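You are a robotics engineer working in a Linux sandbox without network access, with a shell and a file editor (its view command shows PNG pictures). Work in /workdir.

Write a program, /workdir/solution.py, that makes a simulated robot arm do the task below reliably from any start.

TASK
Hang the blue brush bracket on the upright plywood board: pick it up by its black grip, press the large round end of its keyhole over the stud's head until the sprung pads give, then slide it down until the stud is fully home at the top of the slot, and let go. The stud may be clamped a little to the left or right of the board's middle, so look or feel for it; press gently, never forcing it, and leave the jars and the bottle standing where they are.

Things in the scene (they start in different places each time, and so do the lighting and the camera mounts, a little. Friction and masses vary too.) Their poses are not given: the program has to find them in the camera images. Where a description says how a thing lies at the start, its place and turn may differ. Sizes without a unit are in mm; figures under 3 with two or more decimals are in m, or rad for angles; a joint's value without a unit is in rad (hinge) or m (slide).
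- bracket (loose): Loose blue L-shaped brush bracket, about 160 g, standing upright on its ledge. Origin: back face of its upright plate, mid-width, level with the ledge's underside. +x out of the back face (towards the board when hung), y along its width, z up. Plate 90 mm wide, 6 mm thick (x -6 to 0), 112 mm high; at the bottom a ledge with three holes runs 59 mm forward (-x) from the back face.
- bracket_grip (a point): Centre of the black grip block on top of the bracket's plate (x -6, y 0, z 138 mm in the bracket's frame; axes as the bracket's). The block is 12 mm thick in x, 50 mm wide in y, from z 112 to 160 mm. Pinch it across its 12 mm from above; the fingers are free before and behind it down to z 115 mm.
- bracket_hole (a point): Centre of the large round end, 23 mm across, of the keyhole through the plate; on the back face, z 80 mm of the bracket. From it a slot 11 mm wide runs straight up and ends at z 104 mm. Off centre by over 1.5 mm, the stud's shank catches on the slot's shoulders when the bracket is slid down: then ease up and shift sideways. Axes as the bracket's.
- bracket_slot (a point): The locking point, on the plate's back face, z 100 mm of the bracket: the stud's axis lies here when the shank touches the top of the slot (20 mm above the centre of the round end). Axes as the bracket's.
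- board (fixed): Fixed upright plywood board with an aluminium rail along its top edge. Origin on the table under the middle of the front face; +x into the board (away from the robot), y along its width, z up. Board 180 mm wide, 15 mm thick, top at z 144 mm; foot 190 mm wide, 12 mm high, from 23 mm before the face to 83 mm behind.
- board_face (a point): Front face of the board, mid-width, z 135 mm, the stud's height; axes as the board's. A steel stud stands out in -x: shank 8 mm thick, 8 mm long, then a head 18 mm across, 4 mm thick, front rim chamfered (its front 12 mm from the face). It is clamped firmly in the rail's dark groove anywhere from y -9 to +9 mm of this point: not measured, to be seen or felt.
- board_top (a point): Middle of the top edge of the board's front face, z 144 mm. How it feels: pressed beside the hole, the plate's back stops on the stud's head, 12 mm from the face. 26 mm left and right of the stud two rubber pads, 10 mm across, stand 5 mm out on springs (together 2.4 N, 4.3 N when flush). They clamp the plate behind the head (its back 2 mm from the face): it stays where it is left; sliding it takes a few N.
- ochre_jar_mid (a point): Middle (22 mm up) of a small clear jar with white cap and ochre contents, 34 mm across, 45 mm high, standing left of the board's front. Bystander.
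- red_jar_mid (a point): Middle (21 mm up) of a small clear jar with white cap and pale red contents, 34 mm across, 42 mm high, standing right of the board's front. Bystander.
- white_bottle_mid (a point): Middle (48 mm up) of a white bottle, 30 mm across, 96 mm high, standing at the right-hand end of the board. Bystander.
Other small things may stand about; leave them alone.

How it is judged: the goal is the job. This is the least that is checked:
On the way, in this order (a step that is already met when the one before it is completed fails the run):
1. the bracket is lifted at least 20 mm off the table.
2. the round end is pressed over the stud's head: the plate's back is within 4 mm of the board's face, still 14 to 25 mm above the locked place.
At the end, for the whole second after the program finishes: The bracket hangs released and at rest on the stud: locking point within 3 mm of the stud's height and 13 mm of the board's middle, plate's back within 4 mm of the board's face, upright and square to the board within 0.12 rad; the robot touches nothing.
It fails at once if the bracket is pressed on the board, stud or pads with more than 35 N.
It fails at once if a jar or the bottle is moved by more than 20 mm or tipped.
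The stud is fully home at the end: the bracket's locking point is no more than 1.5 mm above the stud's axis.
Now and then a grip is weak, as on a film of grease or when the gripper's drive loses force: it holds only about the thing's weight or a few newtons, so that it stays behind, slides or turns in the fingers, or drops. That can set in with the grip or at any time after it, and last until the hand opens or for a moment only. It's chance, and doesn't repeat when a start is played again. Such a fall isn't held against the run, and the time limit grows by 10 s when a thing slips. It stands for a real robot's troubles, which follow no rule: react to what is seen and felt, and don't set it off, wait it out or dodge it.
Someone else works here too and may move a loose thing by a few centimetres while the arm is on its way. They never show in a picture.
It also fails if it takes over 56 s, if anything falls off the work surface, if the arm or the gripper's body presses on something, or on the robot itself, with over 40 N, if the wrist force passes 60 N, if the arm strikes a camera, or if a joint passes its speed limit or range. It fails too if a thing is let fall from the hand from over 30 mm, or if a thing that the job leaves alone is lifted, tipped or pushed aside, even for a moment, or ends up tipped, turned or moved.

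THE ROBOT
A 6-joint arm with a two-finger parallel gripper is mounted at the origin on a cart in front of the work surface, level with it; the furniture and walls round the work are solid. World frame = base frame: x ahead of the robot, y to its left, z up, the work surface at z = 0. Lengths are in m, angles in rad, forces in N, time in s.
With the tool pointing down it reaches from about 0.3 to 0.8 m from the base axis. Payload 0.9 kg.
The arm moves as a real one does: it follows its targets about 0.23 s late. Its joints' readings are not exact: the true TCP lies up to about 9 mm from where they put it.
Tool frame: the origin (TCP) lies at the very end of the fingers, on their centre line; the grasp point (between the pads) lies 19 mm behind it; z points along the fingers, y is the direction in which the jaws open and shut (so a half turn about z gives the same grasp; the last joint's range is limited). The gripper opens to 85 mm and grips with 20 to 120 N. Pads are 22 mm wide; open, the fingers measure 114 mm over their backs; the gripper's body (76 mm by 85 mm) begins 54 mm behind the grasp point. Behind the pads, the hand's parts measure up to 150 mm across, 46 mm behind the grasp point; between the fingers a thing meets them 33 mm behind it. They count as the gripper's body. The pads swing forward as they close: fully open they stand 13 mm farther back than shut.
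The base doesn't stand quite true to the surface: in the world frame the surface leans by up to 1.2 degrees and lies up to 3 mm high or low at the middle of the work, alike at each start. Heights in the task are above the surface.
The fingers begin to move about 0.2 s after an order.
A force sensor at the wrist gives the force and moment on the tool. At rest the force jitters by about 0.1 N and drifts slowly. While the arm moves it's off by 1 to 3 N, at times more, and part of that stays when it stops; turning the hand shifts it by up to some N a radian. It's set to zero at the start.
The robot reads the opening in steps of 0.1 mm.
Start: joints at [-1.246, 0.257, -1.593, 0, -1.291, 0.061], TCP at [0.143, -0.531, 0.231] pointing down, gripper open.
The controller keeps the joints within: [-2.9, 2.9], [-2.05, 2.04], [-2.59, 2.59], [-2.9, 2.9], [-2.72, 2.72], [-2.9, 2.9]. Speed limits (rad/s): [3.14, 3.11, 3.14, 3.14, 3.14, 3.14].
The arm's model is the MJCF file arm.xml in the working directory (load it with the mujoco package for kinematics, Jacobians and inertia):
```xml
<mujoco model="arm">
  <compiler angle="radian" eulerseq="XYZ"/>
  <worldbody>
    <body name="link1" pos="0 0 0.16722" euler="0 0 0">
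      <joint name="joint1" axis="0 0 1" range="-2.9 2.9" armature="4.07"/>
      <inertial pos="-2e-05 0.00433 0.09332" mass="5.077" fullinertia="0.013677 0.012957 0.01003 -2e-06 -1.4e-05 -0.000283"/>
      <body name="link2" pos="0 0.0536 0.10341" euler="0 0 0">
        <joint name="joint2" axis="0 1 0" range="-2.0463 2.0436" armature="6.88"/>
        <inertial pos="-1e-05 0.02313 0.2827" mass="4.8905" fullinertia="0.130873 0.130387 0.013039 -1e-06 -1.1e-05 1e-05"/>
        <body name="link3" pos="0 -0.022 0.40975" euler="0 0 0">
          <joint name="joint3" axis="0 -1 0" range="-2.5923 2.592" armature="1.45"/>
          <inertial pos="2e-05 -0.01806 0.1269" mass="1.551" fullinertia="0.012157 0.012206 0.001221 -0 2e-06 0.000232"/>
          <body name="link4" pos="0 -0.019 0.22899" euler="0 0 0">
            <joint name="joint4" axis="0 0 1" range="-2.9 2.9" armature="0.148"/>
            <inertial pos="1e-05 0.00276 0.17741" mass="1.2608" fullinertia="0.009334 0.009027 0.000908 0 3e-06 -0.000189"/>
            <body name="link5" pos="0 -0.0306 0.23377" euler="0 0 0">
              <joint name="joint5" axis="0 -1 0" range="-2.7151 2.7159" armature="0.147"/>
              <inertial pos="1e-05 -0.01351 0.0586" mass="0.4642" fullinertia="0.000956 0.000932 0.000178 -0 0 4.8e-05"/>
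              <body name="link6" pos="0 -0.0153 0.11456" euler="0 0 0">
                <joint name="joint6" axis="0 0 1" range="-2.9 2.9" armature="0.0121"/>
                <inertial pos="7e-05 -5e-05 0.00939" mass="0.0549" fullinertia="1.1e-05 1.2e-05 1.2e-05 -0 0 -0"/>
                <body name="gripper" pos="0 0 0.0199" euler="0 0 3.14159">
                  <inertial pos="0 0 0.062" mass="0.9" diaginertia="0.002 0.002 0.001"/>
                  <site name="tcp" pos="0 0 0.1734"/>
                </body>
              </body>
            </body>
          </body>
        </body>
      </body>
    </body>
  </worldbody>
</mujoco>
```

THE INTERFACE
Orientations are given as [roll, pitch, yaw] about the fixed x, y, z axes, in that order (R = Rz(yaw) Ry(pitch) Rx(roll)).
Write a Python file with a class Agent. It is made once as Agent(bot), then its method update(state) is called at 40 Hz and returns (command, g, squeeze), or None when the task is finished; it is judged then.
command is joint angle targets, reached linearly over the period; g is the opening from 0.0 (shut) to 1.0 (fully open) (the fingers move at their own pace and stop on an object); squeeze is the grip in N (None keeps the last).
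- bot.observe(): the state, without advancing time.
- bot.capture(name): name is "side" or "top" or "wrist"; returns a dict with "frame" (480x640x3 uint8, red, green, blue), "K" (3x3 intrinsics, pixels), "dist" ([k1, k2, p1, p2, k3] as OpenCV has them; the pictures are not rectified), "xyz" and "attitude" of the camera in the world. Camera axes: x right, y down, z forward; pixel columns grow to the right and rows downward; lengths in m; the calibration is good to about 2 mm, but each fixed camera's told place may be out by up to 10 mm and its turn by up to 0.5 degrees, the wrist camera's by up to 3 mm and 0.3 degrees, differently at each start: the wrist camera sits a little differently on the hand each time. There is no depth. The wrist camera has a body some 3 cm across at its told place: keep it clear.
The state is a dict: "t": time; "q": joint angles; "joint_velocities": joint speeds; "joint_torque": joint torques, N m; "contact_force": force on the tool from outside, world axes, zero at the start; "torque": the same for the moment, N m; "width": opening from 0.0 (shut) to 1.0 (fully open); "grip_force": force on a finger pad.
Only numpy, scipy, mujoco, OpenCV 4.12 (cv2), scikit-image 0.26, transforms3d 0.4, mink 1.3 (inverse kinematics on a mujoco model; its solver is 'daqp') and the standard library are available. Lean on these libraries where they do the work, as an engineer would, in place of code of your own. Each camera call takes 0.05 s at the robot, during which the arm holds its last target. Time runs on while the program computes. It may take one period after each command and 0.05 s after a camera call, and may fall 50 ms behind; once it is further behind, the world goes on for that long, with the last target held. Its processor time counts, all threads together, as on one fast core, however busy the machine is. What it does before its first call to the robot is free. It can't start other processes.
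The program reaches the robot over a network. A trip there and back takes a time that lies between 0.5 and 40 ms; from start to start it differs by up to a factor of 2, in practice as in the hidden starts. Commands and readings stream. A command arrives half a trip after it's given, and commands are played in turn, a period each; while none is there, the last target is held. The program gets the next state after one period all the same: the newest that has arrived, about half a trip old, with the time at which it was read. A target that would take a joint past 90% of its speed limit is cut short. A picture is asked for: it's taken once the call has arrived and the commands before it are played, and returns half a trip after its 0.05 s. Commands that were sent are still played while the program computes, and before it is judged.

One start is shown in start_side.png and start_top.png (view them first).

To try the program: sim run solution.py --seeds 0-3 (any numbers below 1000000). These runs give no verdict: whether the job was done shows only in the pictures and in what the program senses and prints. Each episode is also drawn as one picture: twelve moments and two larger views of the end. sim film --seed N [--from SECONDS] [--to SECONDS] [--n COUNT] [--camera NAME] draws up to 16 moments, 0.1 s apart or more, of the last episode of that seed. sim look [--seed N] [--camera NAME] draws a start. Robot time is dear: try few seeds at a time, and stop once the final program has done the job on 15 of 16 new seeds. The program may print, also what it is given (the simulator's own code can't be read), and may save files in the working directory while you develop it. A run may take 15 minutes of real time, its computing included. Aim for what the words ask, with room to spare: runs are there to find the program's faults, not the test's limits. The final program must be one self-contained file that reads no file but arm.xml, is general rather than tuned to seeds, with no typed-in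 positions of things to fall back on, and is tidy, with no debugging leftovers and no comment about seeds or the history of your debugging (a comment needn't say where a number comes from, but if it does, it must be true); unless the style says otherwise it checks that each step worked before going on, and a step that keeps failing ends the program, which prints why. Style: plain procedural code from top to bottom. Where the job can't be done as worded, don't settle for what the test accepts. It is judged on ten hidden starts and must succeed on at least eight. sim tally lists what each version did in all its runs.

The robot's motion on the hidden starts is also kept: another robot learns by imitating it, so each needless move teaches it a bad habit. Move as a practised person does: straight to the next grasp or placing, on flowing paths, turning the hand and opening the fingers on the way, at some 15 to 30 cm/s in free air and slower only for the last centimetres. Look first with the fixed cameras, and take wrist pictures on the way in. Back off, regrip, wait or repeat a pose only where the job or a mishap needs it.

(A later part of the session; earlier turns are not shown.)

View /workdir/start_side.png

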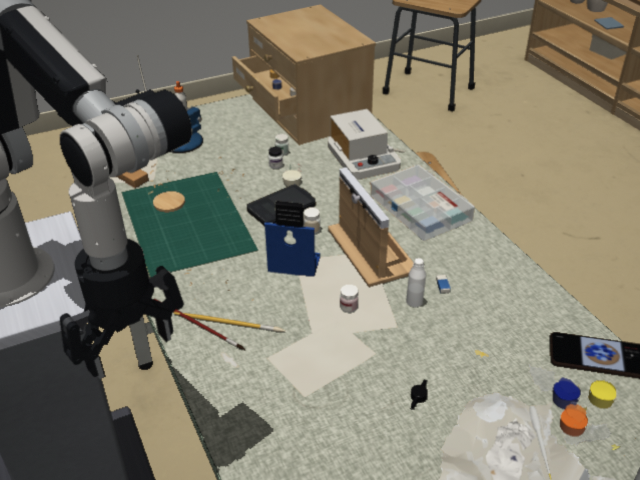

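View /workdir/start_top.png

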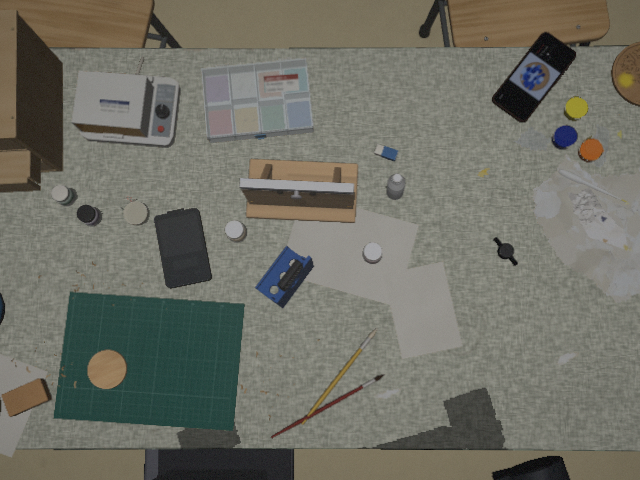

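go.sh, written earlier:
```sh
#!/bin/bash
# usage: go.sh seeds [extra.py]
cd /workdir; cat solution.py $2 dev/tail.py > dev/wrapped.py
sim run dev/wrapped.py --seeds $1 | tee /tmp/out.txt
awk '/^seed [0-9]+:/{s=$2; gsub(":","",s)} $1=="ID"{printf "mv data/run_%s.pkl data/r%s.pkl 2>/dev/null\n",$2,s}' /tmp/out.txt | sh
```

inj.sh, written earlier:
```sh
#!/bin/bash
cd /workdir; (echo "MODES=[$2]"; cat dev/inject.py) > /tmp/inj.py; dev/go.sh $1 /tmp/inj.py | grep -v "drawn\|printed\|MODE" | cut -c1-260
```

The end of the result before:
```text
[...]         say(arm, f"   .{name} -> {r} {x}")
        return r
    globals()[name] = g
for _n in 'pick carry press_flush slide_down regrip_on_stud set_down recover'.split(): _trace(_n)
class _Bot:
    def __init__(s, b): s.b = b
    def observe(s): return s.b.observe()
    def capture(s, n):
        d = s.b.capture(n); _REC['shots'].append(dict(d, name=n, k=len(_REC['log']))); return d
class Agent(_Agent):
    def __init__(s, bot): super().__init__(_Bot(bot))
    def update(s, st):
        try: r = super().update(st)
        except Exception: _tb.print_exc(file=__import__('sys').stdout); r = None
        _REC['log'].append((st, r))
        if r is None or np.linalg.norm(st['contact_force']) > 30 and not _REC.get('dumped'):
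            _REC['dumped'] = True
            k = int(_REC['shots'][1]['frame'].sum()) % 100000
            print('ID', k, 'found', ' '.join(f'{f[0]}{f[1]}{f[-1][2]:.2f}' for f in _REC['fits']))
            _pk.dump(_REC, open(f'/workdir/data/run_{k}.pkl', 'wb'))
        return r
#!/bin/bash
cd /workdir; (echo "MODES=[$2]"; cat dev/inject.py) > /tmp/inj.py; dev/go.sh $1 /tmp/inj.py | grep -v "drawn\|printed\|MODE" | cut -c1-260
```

```bash
cd /workdir && python - <<'E'
import pickle,glob
for f in sorted(glob.glob('/workdir/data/r1[0-4].pkl')):
    d=pickle.load(open(f,'rb'))
    print({s['name']:list(s['dist']) for s in d['shots']})
E
dev/inj.sh 10 "('stay',lambda t,g,r:t>=0)"; cat dev/go.sh
```

```text
{'wrist': [np.float64(-0.02991914808110289), np.float64(0.0), np.float64(0.0), np.float64(0.0), np.float64(0.0)], 'top': [np.float64(0.059627786537231574), np.float64(0.0), np.float64(0.0), np.float64(0.0), np.float64(0.0)]}
{'wrist': [np.float64(-0.02991914808110289), np.float64(0.0), np.float64(0.0), np.float64(0.0), np.float64(0.0)], 'top': [np.float64(0.059627786537231574), np.float64(0.0), np.float64(0.0), np.float64(0.0), np.float64(0.0)]}
{'wrist': [np.float64(-0.02991914808110289), np.float64(0.0), np.float64(0.0), np.float64(0.0), np.float64(0.0)], 'top': [np.float64(0.059627786537231574), np.float64(0.0), np.float64(0.0), np.float64(0.0), np.float64(0.0)]}
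{'wrist': [np.float64(-0.02991914808110289), np.float64(0.0), np.float64(0.0), np.float64(0.0), np.float64(0.0)], 'top': [np.float64(0.059627786537231574), np.float64(0.0), np.float64(0.0), np.float64(0.0), np.float64(0.0)]}
{'wrist': [np.float64(-0.02991914808110289), np.float64(0.0), np.float64(0.0), np.float64(0.0), np.float64(0.0)], 'top': [np.float64(0.059627786537231574), np.float64(0.0), np.float64(0.0), np.float64(0.0), np.float64(0.0)]}
seed 10: ran (14.56 s)
  peaks (forces smoothed over 0.04 s; joint_speed as a share of its limit): {'wrist_N': 13.99, 'joint_speed': 0.62}
      3.6 s     .pick -> None fk [178.9 -32.4  62.3] held [  -6.2    0.6  122.4   -1.8   -0.8 1573. ]
    INJECT 3.6333 0.17886303637304327 -0.03243170177175639
      4.0 s  the bracket has slid 24 mm in the fingers; picking it up afresh
      4.0 s     .set_down -> None fk [182.8 -43.2  67.1] held [  -2.1    2.8  154.1   -1.1   -3.4 1585.6]
      4.6 s     .recover -> None fk [181.6  -0.4  61. ] held [  -2.1    2.8  154.1   -1.1   -3.4 1585.6]
      6.4 s     .pick -> None fk [182.5 -32.1  67.3] held [  -5.7    0.4  122.3   -1.5   -0.8 1571.7]
      8.4 s     .carry -> None fk [97.9 26.8  4.7] held [  -2.7   -0.5  122.3   -0.    -5.6 1571.8]
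     10.5 s     .press_flush -> True fk [ 0.3 19.8 -0. ] held [  -2.9   -0.8  122.3   -2.    -7.8 1569.9] F [-6.2 -0.2  2. ]
     11.9 s     .slide_down -> True fk [ 0.3 -0.5 -0.1] held [  -2.9   -0.8  122.3   -2.    -7.8 1569.9] F [-7.8  0.1 10.6]
     13.2 s  the bracket hangs, seen 2.4 mm from the face and -0.8 mm from home
    ID 88515 found 1br1.00 1bo1.00 2br0.99 3br0.99 4br1.00 5br0.68 5br0.99 6br0.97 7br1.00 8br1.00 9br1.00 10br1.00 11br0.99 12br0.95 12bo0.98 13br0.98 13bo0.91 14br0.98 15br0.95
1 run
#!/bin/bash
# usage: go.sh seeds [extra.py]
cd /workdir; cat solution.py $2 dev/tail.py > dev/wrapped.py
sim run dev/wrapped.py --seeds $1 | tee /tmp/out.txt
awk '/^seed [0-9]+:/{s=$2; gsub(":","",s)} $1=="ID"{printf "mv data/run_%s.pkl data/r%s.pkl 2>/dev/null\n",$2,s}' /tmp/out.txt | sh
```

```bash
cd /workdir && cat dev/inject.py; dev/inj.sh 12 "('weak',lambda t,g,r:t>=0)"
```

```text

# ---- development only: imitate a loosening grip by parting the fingers a little
_Agent0 = Agent
class Agent(_Agent0):
    def __init__(s, bot):
        super().__init__(bot); s.t0 = None; s.phase = 0
        s.mode = MODES[int(_REC['shots'][0]['frame'].sum()) % len(MODES)]; print('MODE', s.mode)
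    def update(s, st):
        kind, when = s.mode
        if s.t0 is None and st['grip_force'] > 60: s.t0 = st['t']
        sc = s.steps.gi_frame.f_locals.get('scene') if s.steps.gi_frame else None
        if s.phase == 0 and s.t0 is not None and sc.held is not None:
            gap, rise, _ = placing_now(s.arm, sc)
            if when(st['t'] - s.t0, gap / MM, rise / MM): s.phase = 1; s.t1 = st['t']; print('INJECT', st['t'], gap, rise)
        st = dict(st)
        if s.phase == 1 and s.arm.opening > 0: s.phase = 2
        if s.phase == 1 and kind == 'weak': st['grip_force'] = 15.
        if s.phase == 1 and kind in ('loose', 'stay'): st['grip_force'] = 80.
        if s.phase == 1 and kind == 'drop' and st['t'] > s.t1 + .25: s.phase = 2
        if s.phase == 1 and kind == 'stay' and placing_now(s.arm, sc)[1] > 0: s.phase = 2
        r = super().update(st)
        if r is not None and s.phase == 1 and kind != 'weak' and r[1] == 0: r = (r[0], (19 if kind == 'loose' else 13.2) / 85, r[2])
        return r
seed 12: ran (17.47 s)
  peaks (forces smoothed over 0.04 s; joint_speed as a share of its limit): {'wrist_N': 18.63, 'joint_speed': 0.54}
      3.7 s     .pick -> None fk [ 96.4 -29.4 -64.8] held [  -6.     0.2  122.4   -1.3   -0.3 1571.8]
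    INJECT 3.7583 0.09644976162684753 -0.029353023526561647
      3.9 s  the grip has gone weak; picking it up afresh
      5.1 s     .set_down -> None fk [100.5 -35.  -63.7] held [  -4.8    0.3  122.4   -1.8    0.4 1574.1]
      5.5 s     .recover -> None fk [100.6 -35.4 -63.7] held [  -4.8    0.3  122.4   -1.8    0.4 1574.1]
      6.5 s     .pick -> None fk [100.5 -35.3 -63.6] held [  -5.    -0.1  122.3   -1.3   -0.4 1570.3]
      8.2 s     .carry -> None fk [71.4 30.   1.2] held [  -4.8    0.1  122.3   -3.9    4.1 1573.7]
     10.2 s     .press_flush -> True fk [ 0.8 19.7  0. ] held [  -4.8   -0.   122.3   -3.3    3.1 1575.8] F [-6.1  0.9  2.1]
     12.1 s     .slide_down -> False fk [ 1.  -4.1 -0.1] held [  -4.8   -0.   122.3   -3.3    3.1 1575.8] F [-5.6 -0.1  7.8]
     12.2 s  the fingers slid with the bracket 0 mm above home; gripping again
     14.0 s     .regrip_on_stud -> None fk [2.7 1.  0.1] held [  -4.9    0.   122.1    0.8    0.  1571. ] F [-0.   0.  -4.8]
     14.4 s     .press_flush -> True fk [ 0.8  0.8 -0.3] held [  -4.9    0.   122.1    0.8    0.  1571. ] F [-6.2  2.4  1.7]
     14.8 s     .slide_down -> True fk [ 0.7  0.6 -0.3] held [  -4.9    0.   122.1    0.8    0.  1571. ] F [-8.9  2.5  7.1]
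     16.2 s  the bracket hangs, seen 3.0 mm from the face and +0.6 mm from home
    ID 53677 found 1br1.00 1bo0.97 2br1.00 3br1.00 4br1.00 5br0.99 6br0.98 6bo0.88 7br1.00 8br1.00 9br1.00 10br0.99 10bo0.91 11br0.98 11bo0.96 12br0.98 12bo0.98 13br0.99 14br0.96 15br0.97 16br0.97
1 run
```

```bash
cd /workdir && cat dev/ts.py; python dev/ts.py 12 10.0 12.4 2; python dev/ts.py 12 14.2 15.2 2
```

```text
import sys;sys.path.insert(0,'dev')
from off import *
m=mujoco.MjModel.from_xml_path('arm.xml');c=mink.Configuration(m)
def fk(q): c.update(q);return c.get_transform_frame_to_world('tcp','site').as_matrix()@TURN_OVER
if __name__=='__main__':
    R=pickle.load(open(f'data/r{sys.argv[1]}.pkl','rb'));t0,t1=map(float,sys.argv[2:4]);k=int(sys.argv[4]) if len(sys.argv)>4 else 3
    Bo=[f[-1][0] for f in R['fits'] if f[1]=='bo' and f[-1][2]>.6][-1];pics={s['k'] for s in R['shots']}
    for i,(st,r) in enumerate(R['log']):
        if r is not None and t0<=st['t']<=t1 and (i%k==0 or i in pics):
            a=(inv(Bo)@fk(st['q']))[:3,3];b=(inv(Bo)@fk(r[0]))[:3,3];v=norm(fk(st['q']+.01*st['joint_velocities'])[:3,3]-fk(st['q'])[:3,3])*100
            print(f"{st['t']:.2f}",(a*1000).round(1),'cmd',(b*1000).round(1),f'v{v*1000:.0f}','F',(st['contact_force']@Bo[:3,:3]).round(1),f"w{st['width']*85:.1f} g{st['grip_force']:.0f}",'PIC' if i in pics else '')
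10.03 [ -6.3  -3.9 175.3] cmd [ -3.3  -3.8 175.5] v11 F [-1.9  1.1 -0.5] w11.3 g56 
10.07 [ -5.7  -3.9 175.3] cmd [ -3.   -3.8 175.5] v10 F [-2.1  1.2 -0.8] w11.3 g56 
10.12 [ -5.3  -3.9 175.3] cmd [ -2.8  -3.8 175.5] v8 F [-1.9  1.3 -1.4] w11.3 g56 
10.18 [ -5.1  -3.8 175.3] cmd [ -2.6  -3.8 175.5] v2 F [-3.6  1.1 -0.4] w11.3 g56 
10.22 [ -5.   -3.8 175.3] cmd [ -2.5  -3.8 175.5] v2 F [-4.3  1.4 -0.1] w11.3 g56 
10.28 [ -5.   -3.8 175.3] cmd [ -2.5  -3.8 174.8] v3 F [-5.   1.3  0. ] w11.3 g56 
10.32 [ -4.9  -3.9 175.3] cmd [ -2.5  -3.8 173.3] v2 F [-5.3  1.5  0.6] w11.3 g56 
10.38 [ -4.8  -3.9 175.2] cmd [ -2.5  -3.8 171.8] v2 F [-6.5  1.4  2. ] w11.3 g56 
10.43 [ -4.8  -3.9 175.1] cmd [ -2.6  -3.8 170.3] v4 F [-7.1  1.2  3.1] w11.3 g56 
10.47 [ -4.8  -3.9 174.8] cmd [ -2.6  -3.8 168.8] v8 F [-5.6  1.   2.3] w11.3 g56 
10.53 [ -4.8  -3.9 174.3] cmd [ -2.6  -3.8 167.3] v12 F [-4.9  0.5  2.1] w11.3 g56 
10.57 [ -4.8  -3.9 173.7] cmd [ -2.6  -3.8 165.8] v12 F [-6.2  1.   2.6] w11.3 g56 
10.62 [ -4.7  -4.  173.1] cmd [ -2.7  -3.8 164.3] v12 F [-8.1  1.2  3.2] w11.3 g56 
10.68 [ -4.6  -4.  172.4] cmd [ -2.8  -3.8 162.8] v14 F [-9.8  1.2  4.3] w11.3 g56 
10.72 [ -4.6  -4.1 171.4] cmd [ -3.   -3.8 161.3] v26 F [-10.7   0.2   4. ] w11.3 g56 
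10.78 [ -4.6  -4.1 170.1] cmd [ -3.2  -3.8 160. ] v27 F [-10.2   0.5   3.7] w11.3 g56 
10.82 [ -4.6  -4.2 168.6] cmd [ -3.5  -3.8 158.8] v28 F [-9.7  0.6  3.9] w11.3 g56 
10.88 [ -4.7  -4.1 167.1] cmd [ -3.7  -3.8 157.7] v30 F [-10.1   0.2   3.5] w11.3 g56 
10.93 [ -4.7  -4.1 165.7] cmd [ -4.   -3.8 156.8] v26 F [-10.    0.3   3.6] w11.3 g56 
10.97 [ -4.7  -4.1 164.4] cmd [ -4.2  -3.8 155.9] v28 F [-9.2  0.7  4.2] w11.3 g56 
11.03 [ -4.8  -4.1 163.2] cmd [ -4.4  -3.8 155.2] v23 F [-9.   0.5  3.6] w11.3 g56 
11.07 [ -4.8  -4.1 162.1] cmd [ -4.6  -3.8 154.6] v23 F [-8.2  1.1  3.2] w11.3 g56 
11.12 [ -4.9  -4.1 161. ] cmd [ -4.8  -3.8 154.1] v17 F [-8.2  0.   3.6] w11.3 g56 
11.18 [ -4.9  -4.  160.1] cmd [ -5.   -3.8 153.6] v17 F [-7.8 -0.1  2.8] w11.3 g56 
11.22 [ -5.   -4.  159.3] cmd [ -5.2  -3.8 153.2] v16 F [-7.4 -0.1  3. ] w11.3 g56 
11.28 [ -5.   -4.  158.6] cmd [ -5.3  -3.8 152.7] v14 F [-7.6  0.3  2.9] w11.3 g56 
11.32 [ -5.  -4. 158.] cmd [ -5.5  -3.8 152.3] v12 F [-7.   0.2  3. ] w11.3 g56 
11.38 [ -5.   -4.  157.4] cmd [ -5.6  -3.8 151.8] v13 F [-6.7  0.4  2.8] w11.3 g56 
11.43 [ -5.1  -4.  156.8] cmd [ -5.8  -3.8 151.4] v9 F [-6.1  0.3  3. ] w11.3 g56 
11.47 [ -5.1  -4.  156.3] cmd [ -5.9  -3.8 150.9] v9 F [-6.  0.  3.] w11.3 g56 
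11.53 [ -5.1  -4.  155.9] cmd [ -6.   -3.8 150.5] v8 F [-5.1  0.5  2.8] w11.3 g56 
11.57 [ -5.1  -3.9 155.4] cmd [ -6.   -3.8 150. ] v6 F [-5.4  0.7  4.7] w11.3 g56 
11.62 [ -5.2  -3.9 155.2] cmd [ -6.1  -3.8 149.6] v4 F [-5.6  0.9  6. ] w11.3 g56 
11.68 [ -5.2  -3.9 155. ] cmd [ -6.2  -3.8 149.1] v6 F [-5.6  1.   6.1] w11.3 g56 
11.72 [ -5.2  -3.9 154.6] cmd [ -6.3  -3.8 148.7] v8 F [-6.1  0.9  6.4] w11.3 g56 
11.78 [ -5.2  -3.9 154.3] cmd [ -6.4  -3.8 148.2] v6 F [-5.5  0.7  6.2] w11.3 g56 
11.82 [ -5.2  -3.9 153.9] cmd [ -6.5  -3.8 147.8] v8 F [-5.3  0.5  5.9] w11.3 g56 
11.88 [ -5.2  -3.9 153.6] cmd [ -6.6  -3.8 147.3] v6 F [-4.9  0.7  5.9] w11.3 g56 
11.93 [ -5.2  -3.9 153.3] cmd [ -6.7  -3.8 146.9] v8 F [-4.9  0.9  6.1] w11.3 g56 
11.97 [ -5.2  -3.9 152.9] cmd [ -6.8  -3.8 146.4] v11 F [-4.4  0.7  6. ] w11.3 g56 
12.03 [ -5.2  -3.9 152.4] cmd [ -6.8  -3.8 146. ] v11 F [-4.   0.2  6. ] w11.3 g56 
12.07 [ -5.3  -3.9 151.9] cmd [ -6.8  -3.8 145.5] v10 F [-4.   0.3  5.8] w11.3 g56 
12.12 [ -5.3  -3.9 151.4] cmd [ -5.3  -3.9 151.4] v9 F [-3.8  0.6  5.7] w11.3 g56 
12.15 [ -5.3  -3.9 151.2] cmd [ -5.3  -3.9 151.4] v7 F [-3.8  0.3  6. ] w11.3 g56 PIC
12.24 [ -5.3  -3.9 150.9] cmd [ -5.3  -3.9 151.4] v1 F [-3.7  0.2  5.5] w11.3 g56 
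12.29 [ -5.3  -3.9 150.9] cmd [ -5.3  -3.9 151.4] v2 F [-3.7  0.2  5.5] w11.3 g56 
12.34 [ -5.3  -3.9 150.9] cmd [ -5.3  -3.9 151.4] v2 F [-3.7  0.2  5.6] w11.3 g56 
12.39 [ -5.3  -3.9 150.9] cmd [ -5.3  -3.9 151.4] v2 F [-3.7  0.5  5.1] w11.3 g56 
14.20 [ -6.5  -3.9 156.3] cmd [ -3.4  -3.7 156. ] v13 F [-1.5  2.7 -1.2] w11.1 g78 
14.25 [ -5.9  -3.9 156.2] cmd [ -3.2  -3.7 156. ] v10 F [-1.7  2.7 -1. ] w11.1 g78 
14.30 [ -5.4  -4.  156.2] cmd [ -2.9  -3.7 156. ] v8 F [-2.3  3.1 -0.3] w11.1 g78 
14.35 [ -5.2  -4.1 156.1] cmd [ -2.8  -3.7 156. ] v2 F [-3.5  3.2  1.2] w11.1 g78 
14.40 [ -5.2  -4.1 156.1] cmd [ -2.7  -3.7 156. ] v1 F [-4.5  3.2  1.7] w11.1 g78 
14.45 [ -5.1  -4.1 156.1] cmd [ -2.8  -3.7 155.5] v2 F [-5.   3.5  2. ] w11.1 g79 
14.50 [ -5.1  -4.1 156.1] cmd [ -2.9  -3.7 155.1] v2 F [-5.8  3.3  2.4] w11.1 g79 
14.55 [ -5.1  -4.1 156. ] cmd [ -3.   -3.7 154.6] v1 F [-6.3  3.1  2.8] w11.1 g79 
14.60 [ -5.1  -4.1 156. ] cmd [ -3.1  -3.7 154.2] v2 F [-6.7  3.1  3.7] w11.1 g79 
14.65 [ -5.1  -4.1 156. ] cmd [ -3.3  -3.7 153.7] v2 F [-7.1  3.2  5.2] w11.1 g79 
14.70 [ -5.1  -4.1 155.9] cmd [ -3.5  -3.7 153.3] v1 F [-7.1  3.6  5.7] w11.1 g79 
14.75 [ -5.1  -4.1 155.9] cmd [ -3.6  -3.7 152.8] v2 F [-7.1  3.6  6.3] w11.1 g79 
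14.80 [ -5.1  -4.1 155.9] cmd [ -3.8  -3.7 152.4] v1 F [-7.1  3.4  6.8] w11.1 g79 
14.85 [ -5.1  -4.1 155.9] cmd [ -5.1  -4.1 155.9] v1 F [-7.1  3.3  7.1] w11.1 g79 
14.88 [ -5.1  -4.1 155.9] cmd [ -5.1  -4.1 155.9] v1 F [-7.1  3.3  7.2] w11.1 g79 PIC
14.97 [ -5.1  -4.1 155.9] cmd [ -5.1  -4.1 155.9] v2 F [-7.2  3.2  7.2] w11.1 g79 
15.02 [ -5.1  -4.1 155.9] cmd [ -5.1  -4.1 155.9] v2 F [-7.1  3.2  7.2] w11.1 g79 
15.07 [ -5.1  -4.1 155.9] cmd [ -5.1  -4.1 155.9] v1 F [-5.9  3.2  6.7] w11.1 g79 
15.12 [ -5.1  -4.1 155.9] cmd [ -5.1  -4.1 155.9] v1 F [-5.   3.1  6.1] w11.1 g79 
15.17 [ -5.1  -4.1 155.9] cmd [ -5.1  -4.1 155.9] v12 F [-4.5  3.2  2.1] w11.6 g35
```

```bash
cd /workdir && md5sum solution.py && sim run solution.py --seeds 100-103
```

```text
8a88dabf942dc9e90e94efd4b787b458  solution.py
seed 100: ran (11.68 s)
  peaks (forces smoothed over 0.04 s; joint_speed as a share of its limit): {'wrist_N': 13.85, 'joint_speed': 0.58}
  printed:
     10.4 s  the bracket hangs, seen 3.2 mm from the face and +1.5 mm from home
seed 101: ran (13.13 s)
  peaks (forces smoothed over 0.04 s; joint_speed as a share of its limit): {'wrist_N': 12.39, 'joint_speed': 0.64}
  printed:
     11.8 s  the bracket hangs, seen 2.4 mm from the face and -0.9 mm from home
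seed 102: ran (12.08 s)
  peaks (forces smoothed over 0.04 s; joint_speed as a share of its limit): {'wrist_N': 13.97, 'joint_speed': 0.61}; upsets: ['bracket was moved 26 mm at 1.9 s']
  printed:
     10.8 s  the bracket hangs, seen 2.2 mm from the face and -1.0 mm from home
seed 103: ran (11.74 s)
  peaks (forces smoothed over 0.04 s; joint_speed as a share of its limit): {'wrist_N': 15.61, 'joint_speed': 0.56}; upsets: ['bracket was moved 18 mm at 1.5 s']
  printed:
     10.4 s  the bracket hangs, seen 2.4 mm from the face and -1.4 mm from home
seed 100 drawn, picture: /workdir/pics/film_56_100.png
seed 101 drawn, picture: /workdir/pics/film_56_101.png
seed 102 drawn, picture: /workdir/pics/film_56_102.png
seed 103 drawn, picture: /workdir/pics/film_56_103.png
4 run
```

View /workdir/pics/film_56_100.png

View /workdir/pics/film_56_103.png

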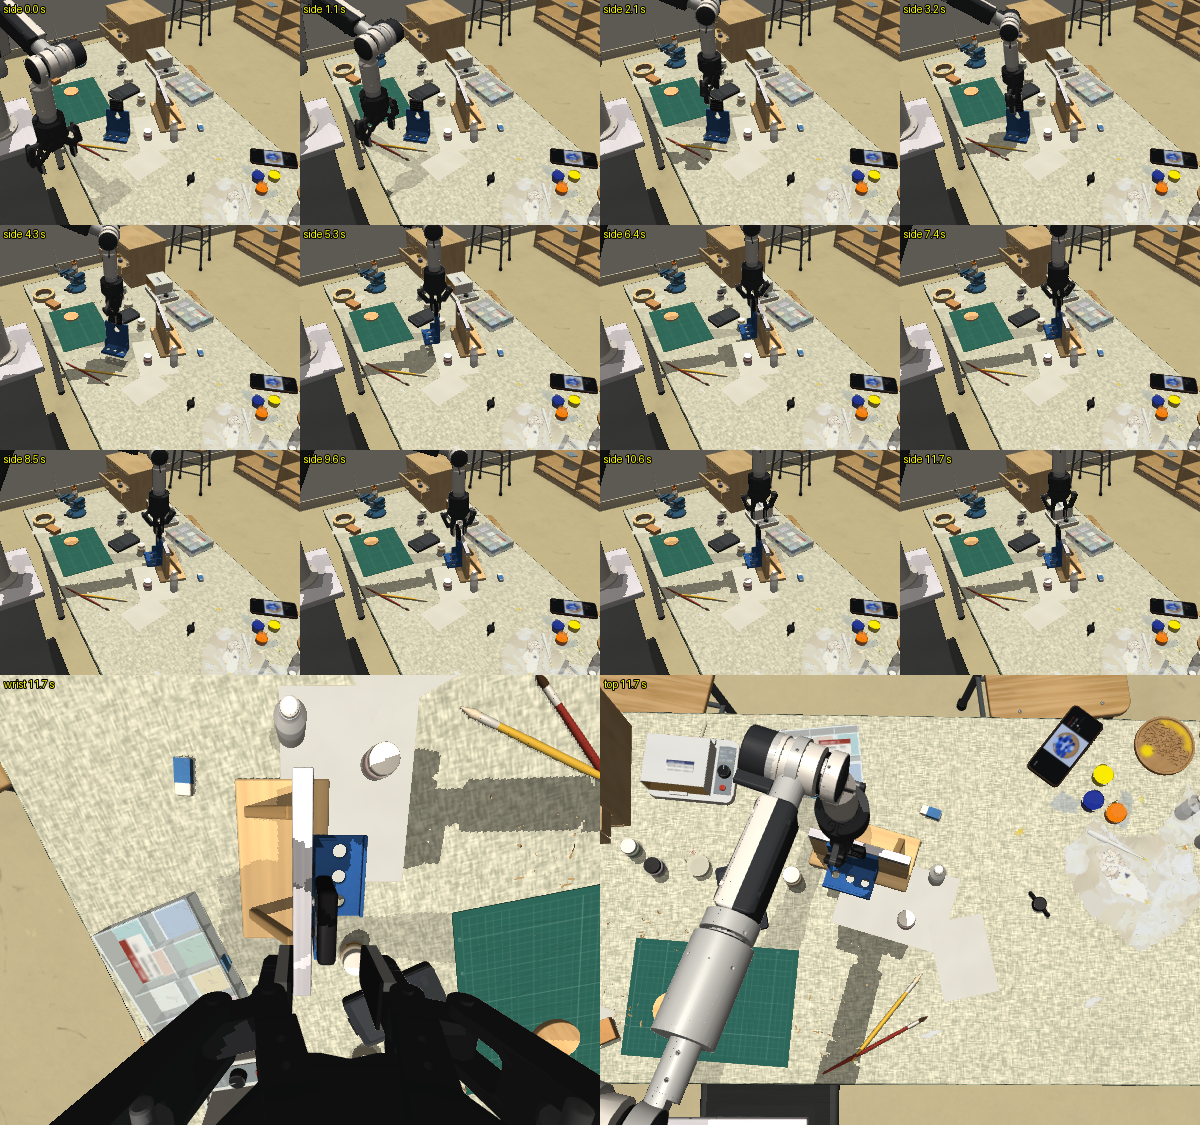

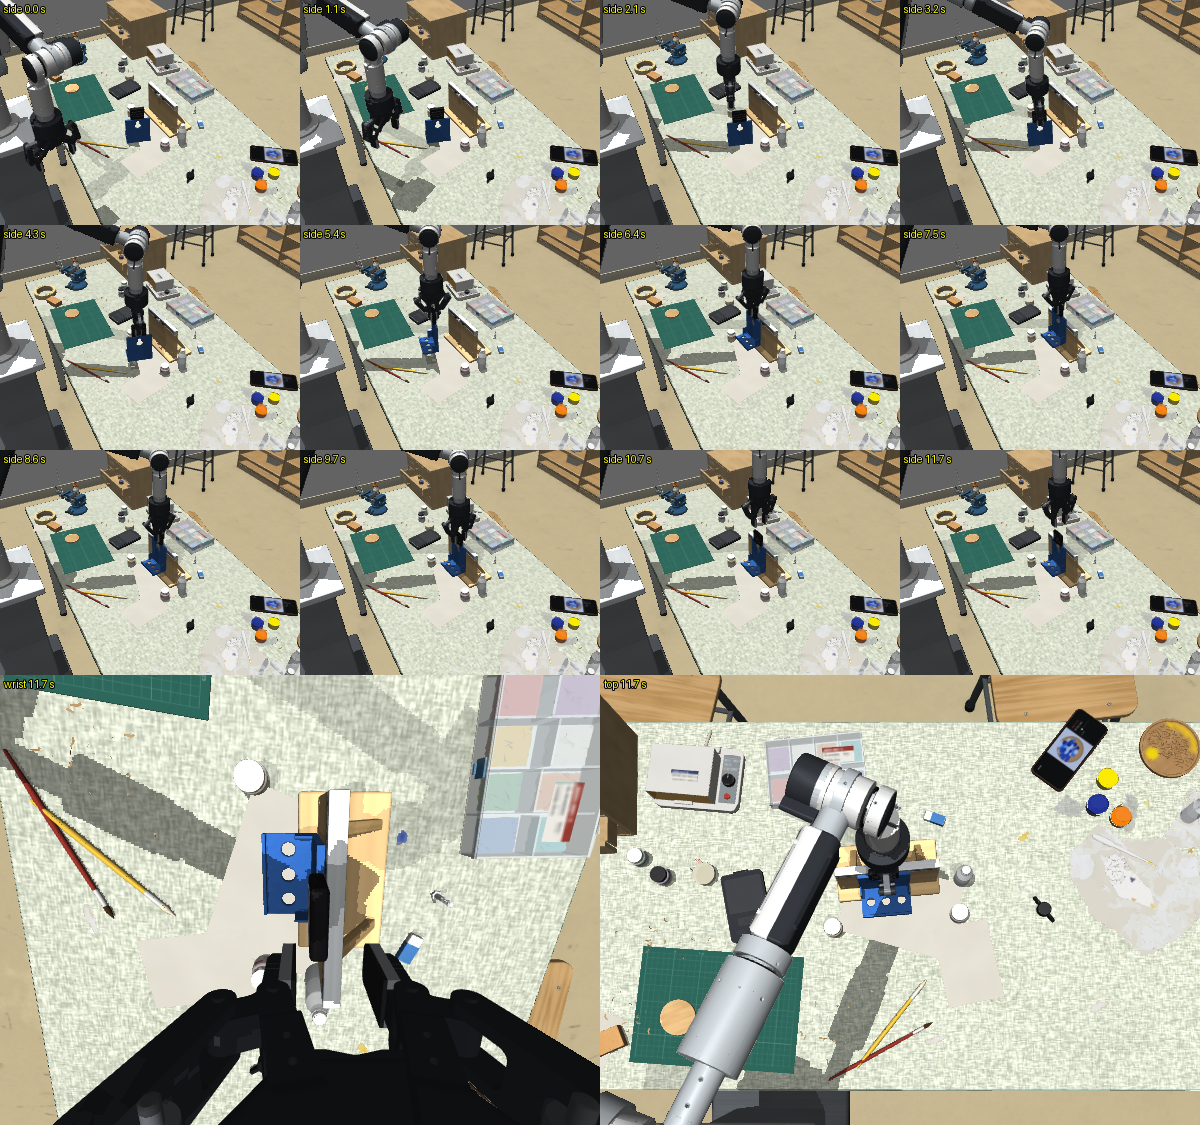

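```bash
cd /workdir && dev/go.sh 100 | cut -c1-220; python dev/ts.py 100 7.6 10.5 2
```

```text
seed 100: ran (11.68 s)
  peaks (forces smoothed over 0.04 s; joint_speed as a share of its limit): {'wrist_N': 13.85, 'joint_speed': 0.58}
  printed:
      3.6 s     .pick -> None fk [175.4 -32.6 -40.5] held [   -6.1    -0.3   122.3    -0.3    -0.9 -1570.6]
      5.3 s     .carry -> None fk [ 95.5  18.6 -19.8] held [   -7.3    -0.4   122.2     7.7     0.3 -1568.2]
      7.7 s     .press_flush -> True fk [ 0.9 19.7 -0. ] held [   -7.3    -0.2   122.2     8.     -1.3 -1567.7] F [-6.1  0.1  2.6]
      9.1 s     .slide_down -> True fk [ 0.9 -0.   0.2] held [   -7.3    -0.2   122.2     8.     -1.3 -1567.7] F [-7.8  0.7 10.4]
     10.4 s  the bracket hangs, seen 3.2 mm from the face and +1.5 mm from home
    ID 51262 found 1br0.99 1bo0.94 2br0.86 3br0.89 4br0.96 5br0.93 6br0.91 6bo0.62 7br0.94 7bo0.90 8br0.94 8bo0.95 9br0.95 10br0.93
seed 100 drawn, picture: /workdir/pics/film_57_100.png
1 run
7.60 [ -8.1   8.7 175.4] cmd [ -5.7   8.7 175.6] v8 F [-5.8  0.1  0.1] w11.1 g78 
7.65 [ -8.    8.7 175.4] cmd [ -5.5   8.7 175.6] v3 F [-7.7  0.   0.7] w11.1 g78 
7.70 [ -7.9   8.7 175.4] cmd [ -5.5   8.7 174.9] v2 F [-8.2  0.1  1.1] w11.1 g78 
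7.75 [ -7.9   8.7 175.3] cmd [ -5.5   8.7 173.4] v1 F [-8.9  0.2  1.6] w11.1 g78 
7.80 [ -7.8   8.7 175.3] cmd [ -5.5   8.7 171.9] v1 F [-9.9  0.3  3.2] w11.1 g79 
7.85 [ -7.8   8.7 175.2] cmd [ -5.6   8.7 170.4] v5 F [-10.6   0.    3.6] w11.1 g79 
7.90 [ -7.8   8.7 174.8] cmd [ -5.6   8.7 168.9] v11 F [-8.8 -0.6  2.9] w11.1 g79 
7.95 [ -7.9   8.7 174.2] cmd [ -5.6   8.7 167.4] v13 F [-7.5 -0.3  2.7] w11.1 g79 
8.00 [ -7.8   8.7 173.6] cmd [ -5.6   8.7 165.9] v11 F [-9.5 -0.   2.9] w11.1 g79 
8.05 [ -7.7   8.7 172.9] cmd [ -5.6   8.7 164.4] v13 F [-11.1   0.6   3.8] w11.1 g79 
8.10 [ -7.7   8.6 172.2] cmd [ -5.8   8.7 162.9] v15 F [-13.5  -0.3   4. ] w11.1 g79 
8.15 [ -7.6   8.6 171.3] cmd [ -5.9   8.7 161.4] v23 F [-14.1  -0.2   4.5] w11.1 g79 
8.20 [ -7.7   8.6 170. ] cmd [ -6.2   8.7 160.1] v28 F [-13.7  -0.4   4.4] w11.1 g79 
8.25 [ -7.7   8.6 168.6] cmd [ -6.4   8.7 158.9] v29 F [-13.9  -0.1   4.8] w11.1 g79 
8.30 [ -7.7   8.7 167.1] cmd [ -6.7   8.7 157.9] v27 F [-13.1  -0.1   3.9] w11.1 g79 
8.35 [ -7.7   8.7 165.8] cmd [ -6.9   8.7 156.9] v28 F [-13.4  -0.7   4.2] w11.1 g79 
8.40 [ -7.7   8.7 164.5] cmd [ -7.1   8.7 156.1] v23 F [-12.9  -0.1   4.3] w11.1 g79 
8.45 [ -7.8   8.7 163.3] cmd [ -7.4   8.7 155.4] v22 F [-12.4  -0.2   4.1] w11.1 g79 
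8.50 [ -7.8   8.7 162.1] cmd [ -7.6   8.7 154.8] v25 F [-12.2  -0.4   4.3] w11.1 g79 
8.55 [ -7.8   8.8 161.1] cmd [ -7.8   8.7 154.3] v19 F [-12.   -0.6   4.3] w11.1 g79 
8.60 [ -7.9   8.8 160.2] cmd [ -8.    8.7 153.8] v17 F [-11.3  -0.2   3.9] w11.1 g79 
8.65 [ -7.9   8.8 159.4] cmd [ -8.1   8.7 153.4] v16 F [-11.2   0.2   3.6] w11.1 g79 
8.70 [ -7.9   8.8 158.7] cmd [ -8.3   8.7 152.9] v14 F [-10.3   0.    3.7] w11.1 g79 
8.75 [ -7.9   8.8 158.1] cmd [ -8.4   8.7 152.5] v13 F [-9.5 -0.4  3.1] w11.1 g79 
8.80 [ -8.    8.8 157.5] cmd [ -8.5   8.7 152. ] v10 F [-9.6 -0.4  2.9] w11.1 g79 
8.85 [ -8.    8.9 157. ] cmd [ -8.6   8.7 151.6] v9 F [-9.4 -0.7  2.5] w11.1 g79 
8.90 [ -8.    8.9 156.5] cmd [ -8.7   8.7 151.1] v8 F [-9.1 -0.4  3. ] w11.1 g79 
8.95 [ -8.    8.9 156. ] cmd [ -8.8   8.7 150.7] v9 F [-8.7 -0.1  3.2] w11.1 g79 
9.00 [ -8.    8.9 155.7] cmd [ -8.9   8.7 150.2] v3 F [-8.9  0.1  7.1] w11.1 g79 
9.05 [ -8.    8.9 155.6] cmd [ -8.    8.9 155.6] v1 F [-9.7  0.8  9.4] w11.1 g80 
9.07 [ -8.    8.9 155.6] cmd [ -8.    8.9 155.6] v2 F [-10.1   0.7  10.7] w11.1 g80 PIC
9.18 [ -8.    8.9 155.5] cmd [ -8.    8.9 155.6] v1 F [-10.2   0.8  11.7] w11.1 g80 
9.22 [ -8.    8.9 155.5] cmd [ -8.    8.9 155.6] v1 F [-10.2   1.4  11.5] w11.1 g80 
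9.28 [ -8.    8.9 155.5] cmd [ -8.    8.9 155.6] v2 F [-10.1   1.3  11.3] w11.1 g80 
9.32 [ -8.    8.9 155.5] cmd [ -8.    8.9 155.6] v2 F [-8.5  1.1 10.3] w11.1 g80 
9.38 [ -8.1   8.9 155.5] cmd [ -8.    8.9 155.6] v10 F [-7.5  0.7  4.7] w11.6 g35 
9.43 [ -7.9   8.8 155.5] cmd [ -8.    8.9 155.6] v2 F [-0.7 -0.4  1. ] w18.1 g0 
9.47 [ -7.8   8.8 155.6] cmd [ -8.    8.9 155.9] v2 F [-1.4 -0.   0.6] w25.6 g0 
9.53 [ -7.8   8.8 155.6] cmd [ -8.    8.8 158.6] v2 F [-1.5 -0.2  0.4] w32.8 g0 
9.57 [ -7.8   8.8 155.7] cmd [ -7.9   8.7 163.6] v2 F [-1.2 -0.1  0.3] w33.9 g0 
9.62 [ -7.6   8.8 155.8] cmd [ -7.8   8.6 170.8] v10 F [-1.8 -0.2  0.3] w33.9 g0 
9.68 [ -7.2   8.8 156.4] cmd [ -7.7   8.5 179.5] v17 F [-1.4 -0.5 -0.3] w33.9 g0 
9.72 [ -7.5   8.8 157.5] cmd [ -7.5   8.3 189.2] v32 F [-1.1 -0.1 -0. ] w33.9 g0 
9.78 [ -8.    8.7 160. ] cmd [ -7.4   8.1 199.2] v71 F [-1.7  0.5 -1.4] w33.9 g0 
9.82 [ -8.2   8.7 164.8] cmd [ -7.3   8.  208.7] v118 F [-2.1 -0.9 -0.6] w33.9 g0 
9.88 [ -7.9   8.5 171.6] cmd [ -7.1   7.8 217.1] v155 F [-1.8 -1.1 -0.6] w33.9 g0 
9.93 [ -7.5   8.3 179.8] cmd [ -7.1   7.7 223.9] v173 F [-2.  -0.1  0.6] w33.9 g0 
9.97 [ -7.    8.1 188.7] cmd [ -7.    7.6 228.4] v179 F [-2.9  0.   0.4] w33.9 g0 
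10.03 [ -6.6   8.  197.4] cmd [ -7.    7.6 230.5] v168 F [-1.5 -0.5  0.4] w33.9 g0 
10.07 [ -6.3   7.8 205.3] cmd [ -7.    7.6 230.6] v150 F [-2.7 -0.1  1.2] w33.9 g0 PIC
10.19 [ -6.2   7.5 218.9] cmd [ -7.    7.6 230.6] v82 F [-2.2  0.1  0.3] w33.9 g0 
10.24 [ -6.3   7.5 222.3] cmd [ -7.    7.6 230.6] v56 F [-2.   0.1  0.4] w33.9 g0 
10.29 [ -6.5   7.4 224.7] cmd [ -7.    7.6 230.6] v37 F [-1.2  0.4  0. ] w33.9 g0 
10.34 [ -6.7   7.4 226.3] cmd [ -7.    7.6 230.6] v28 F [-2.2 -0.2  0.4] w33.9 g0
```

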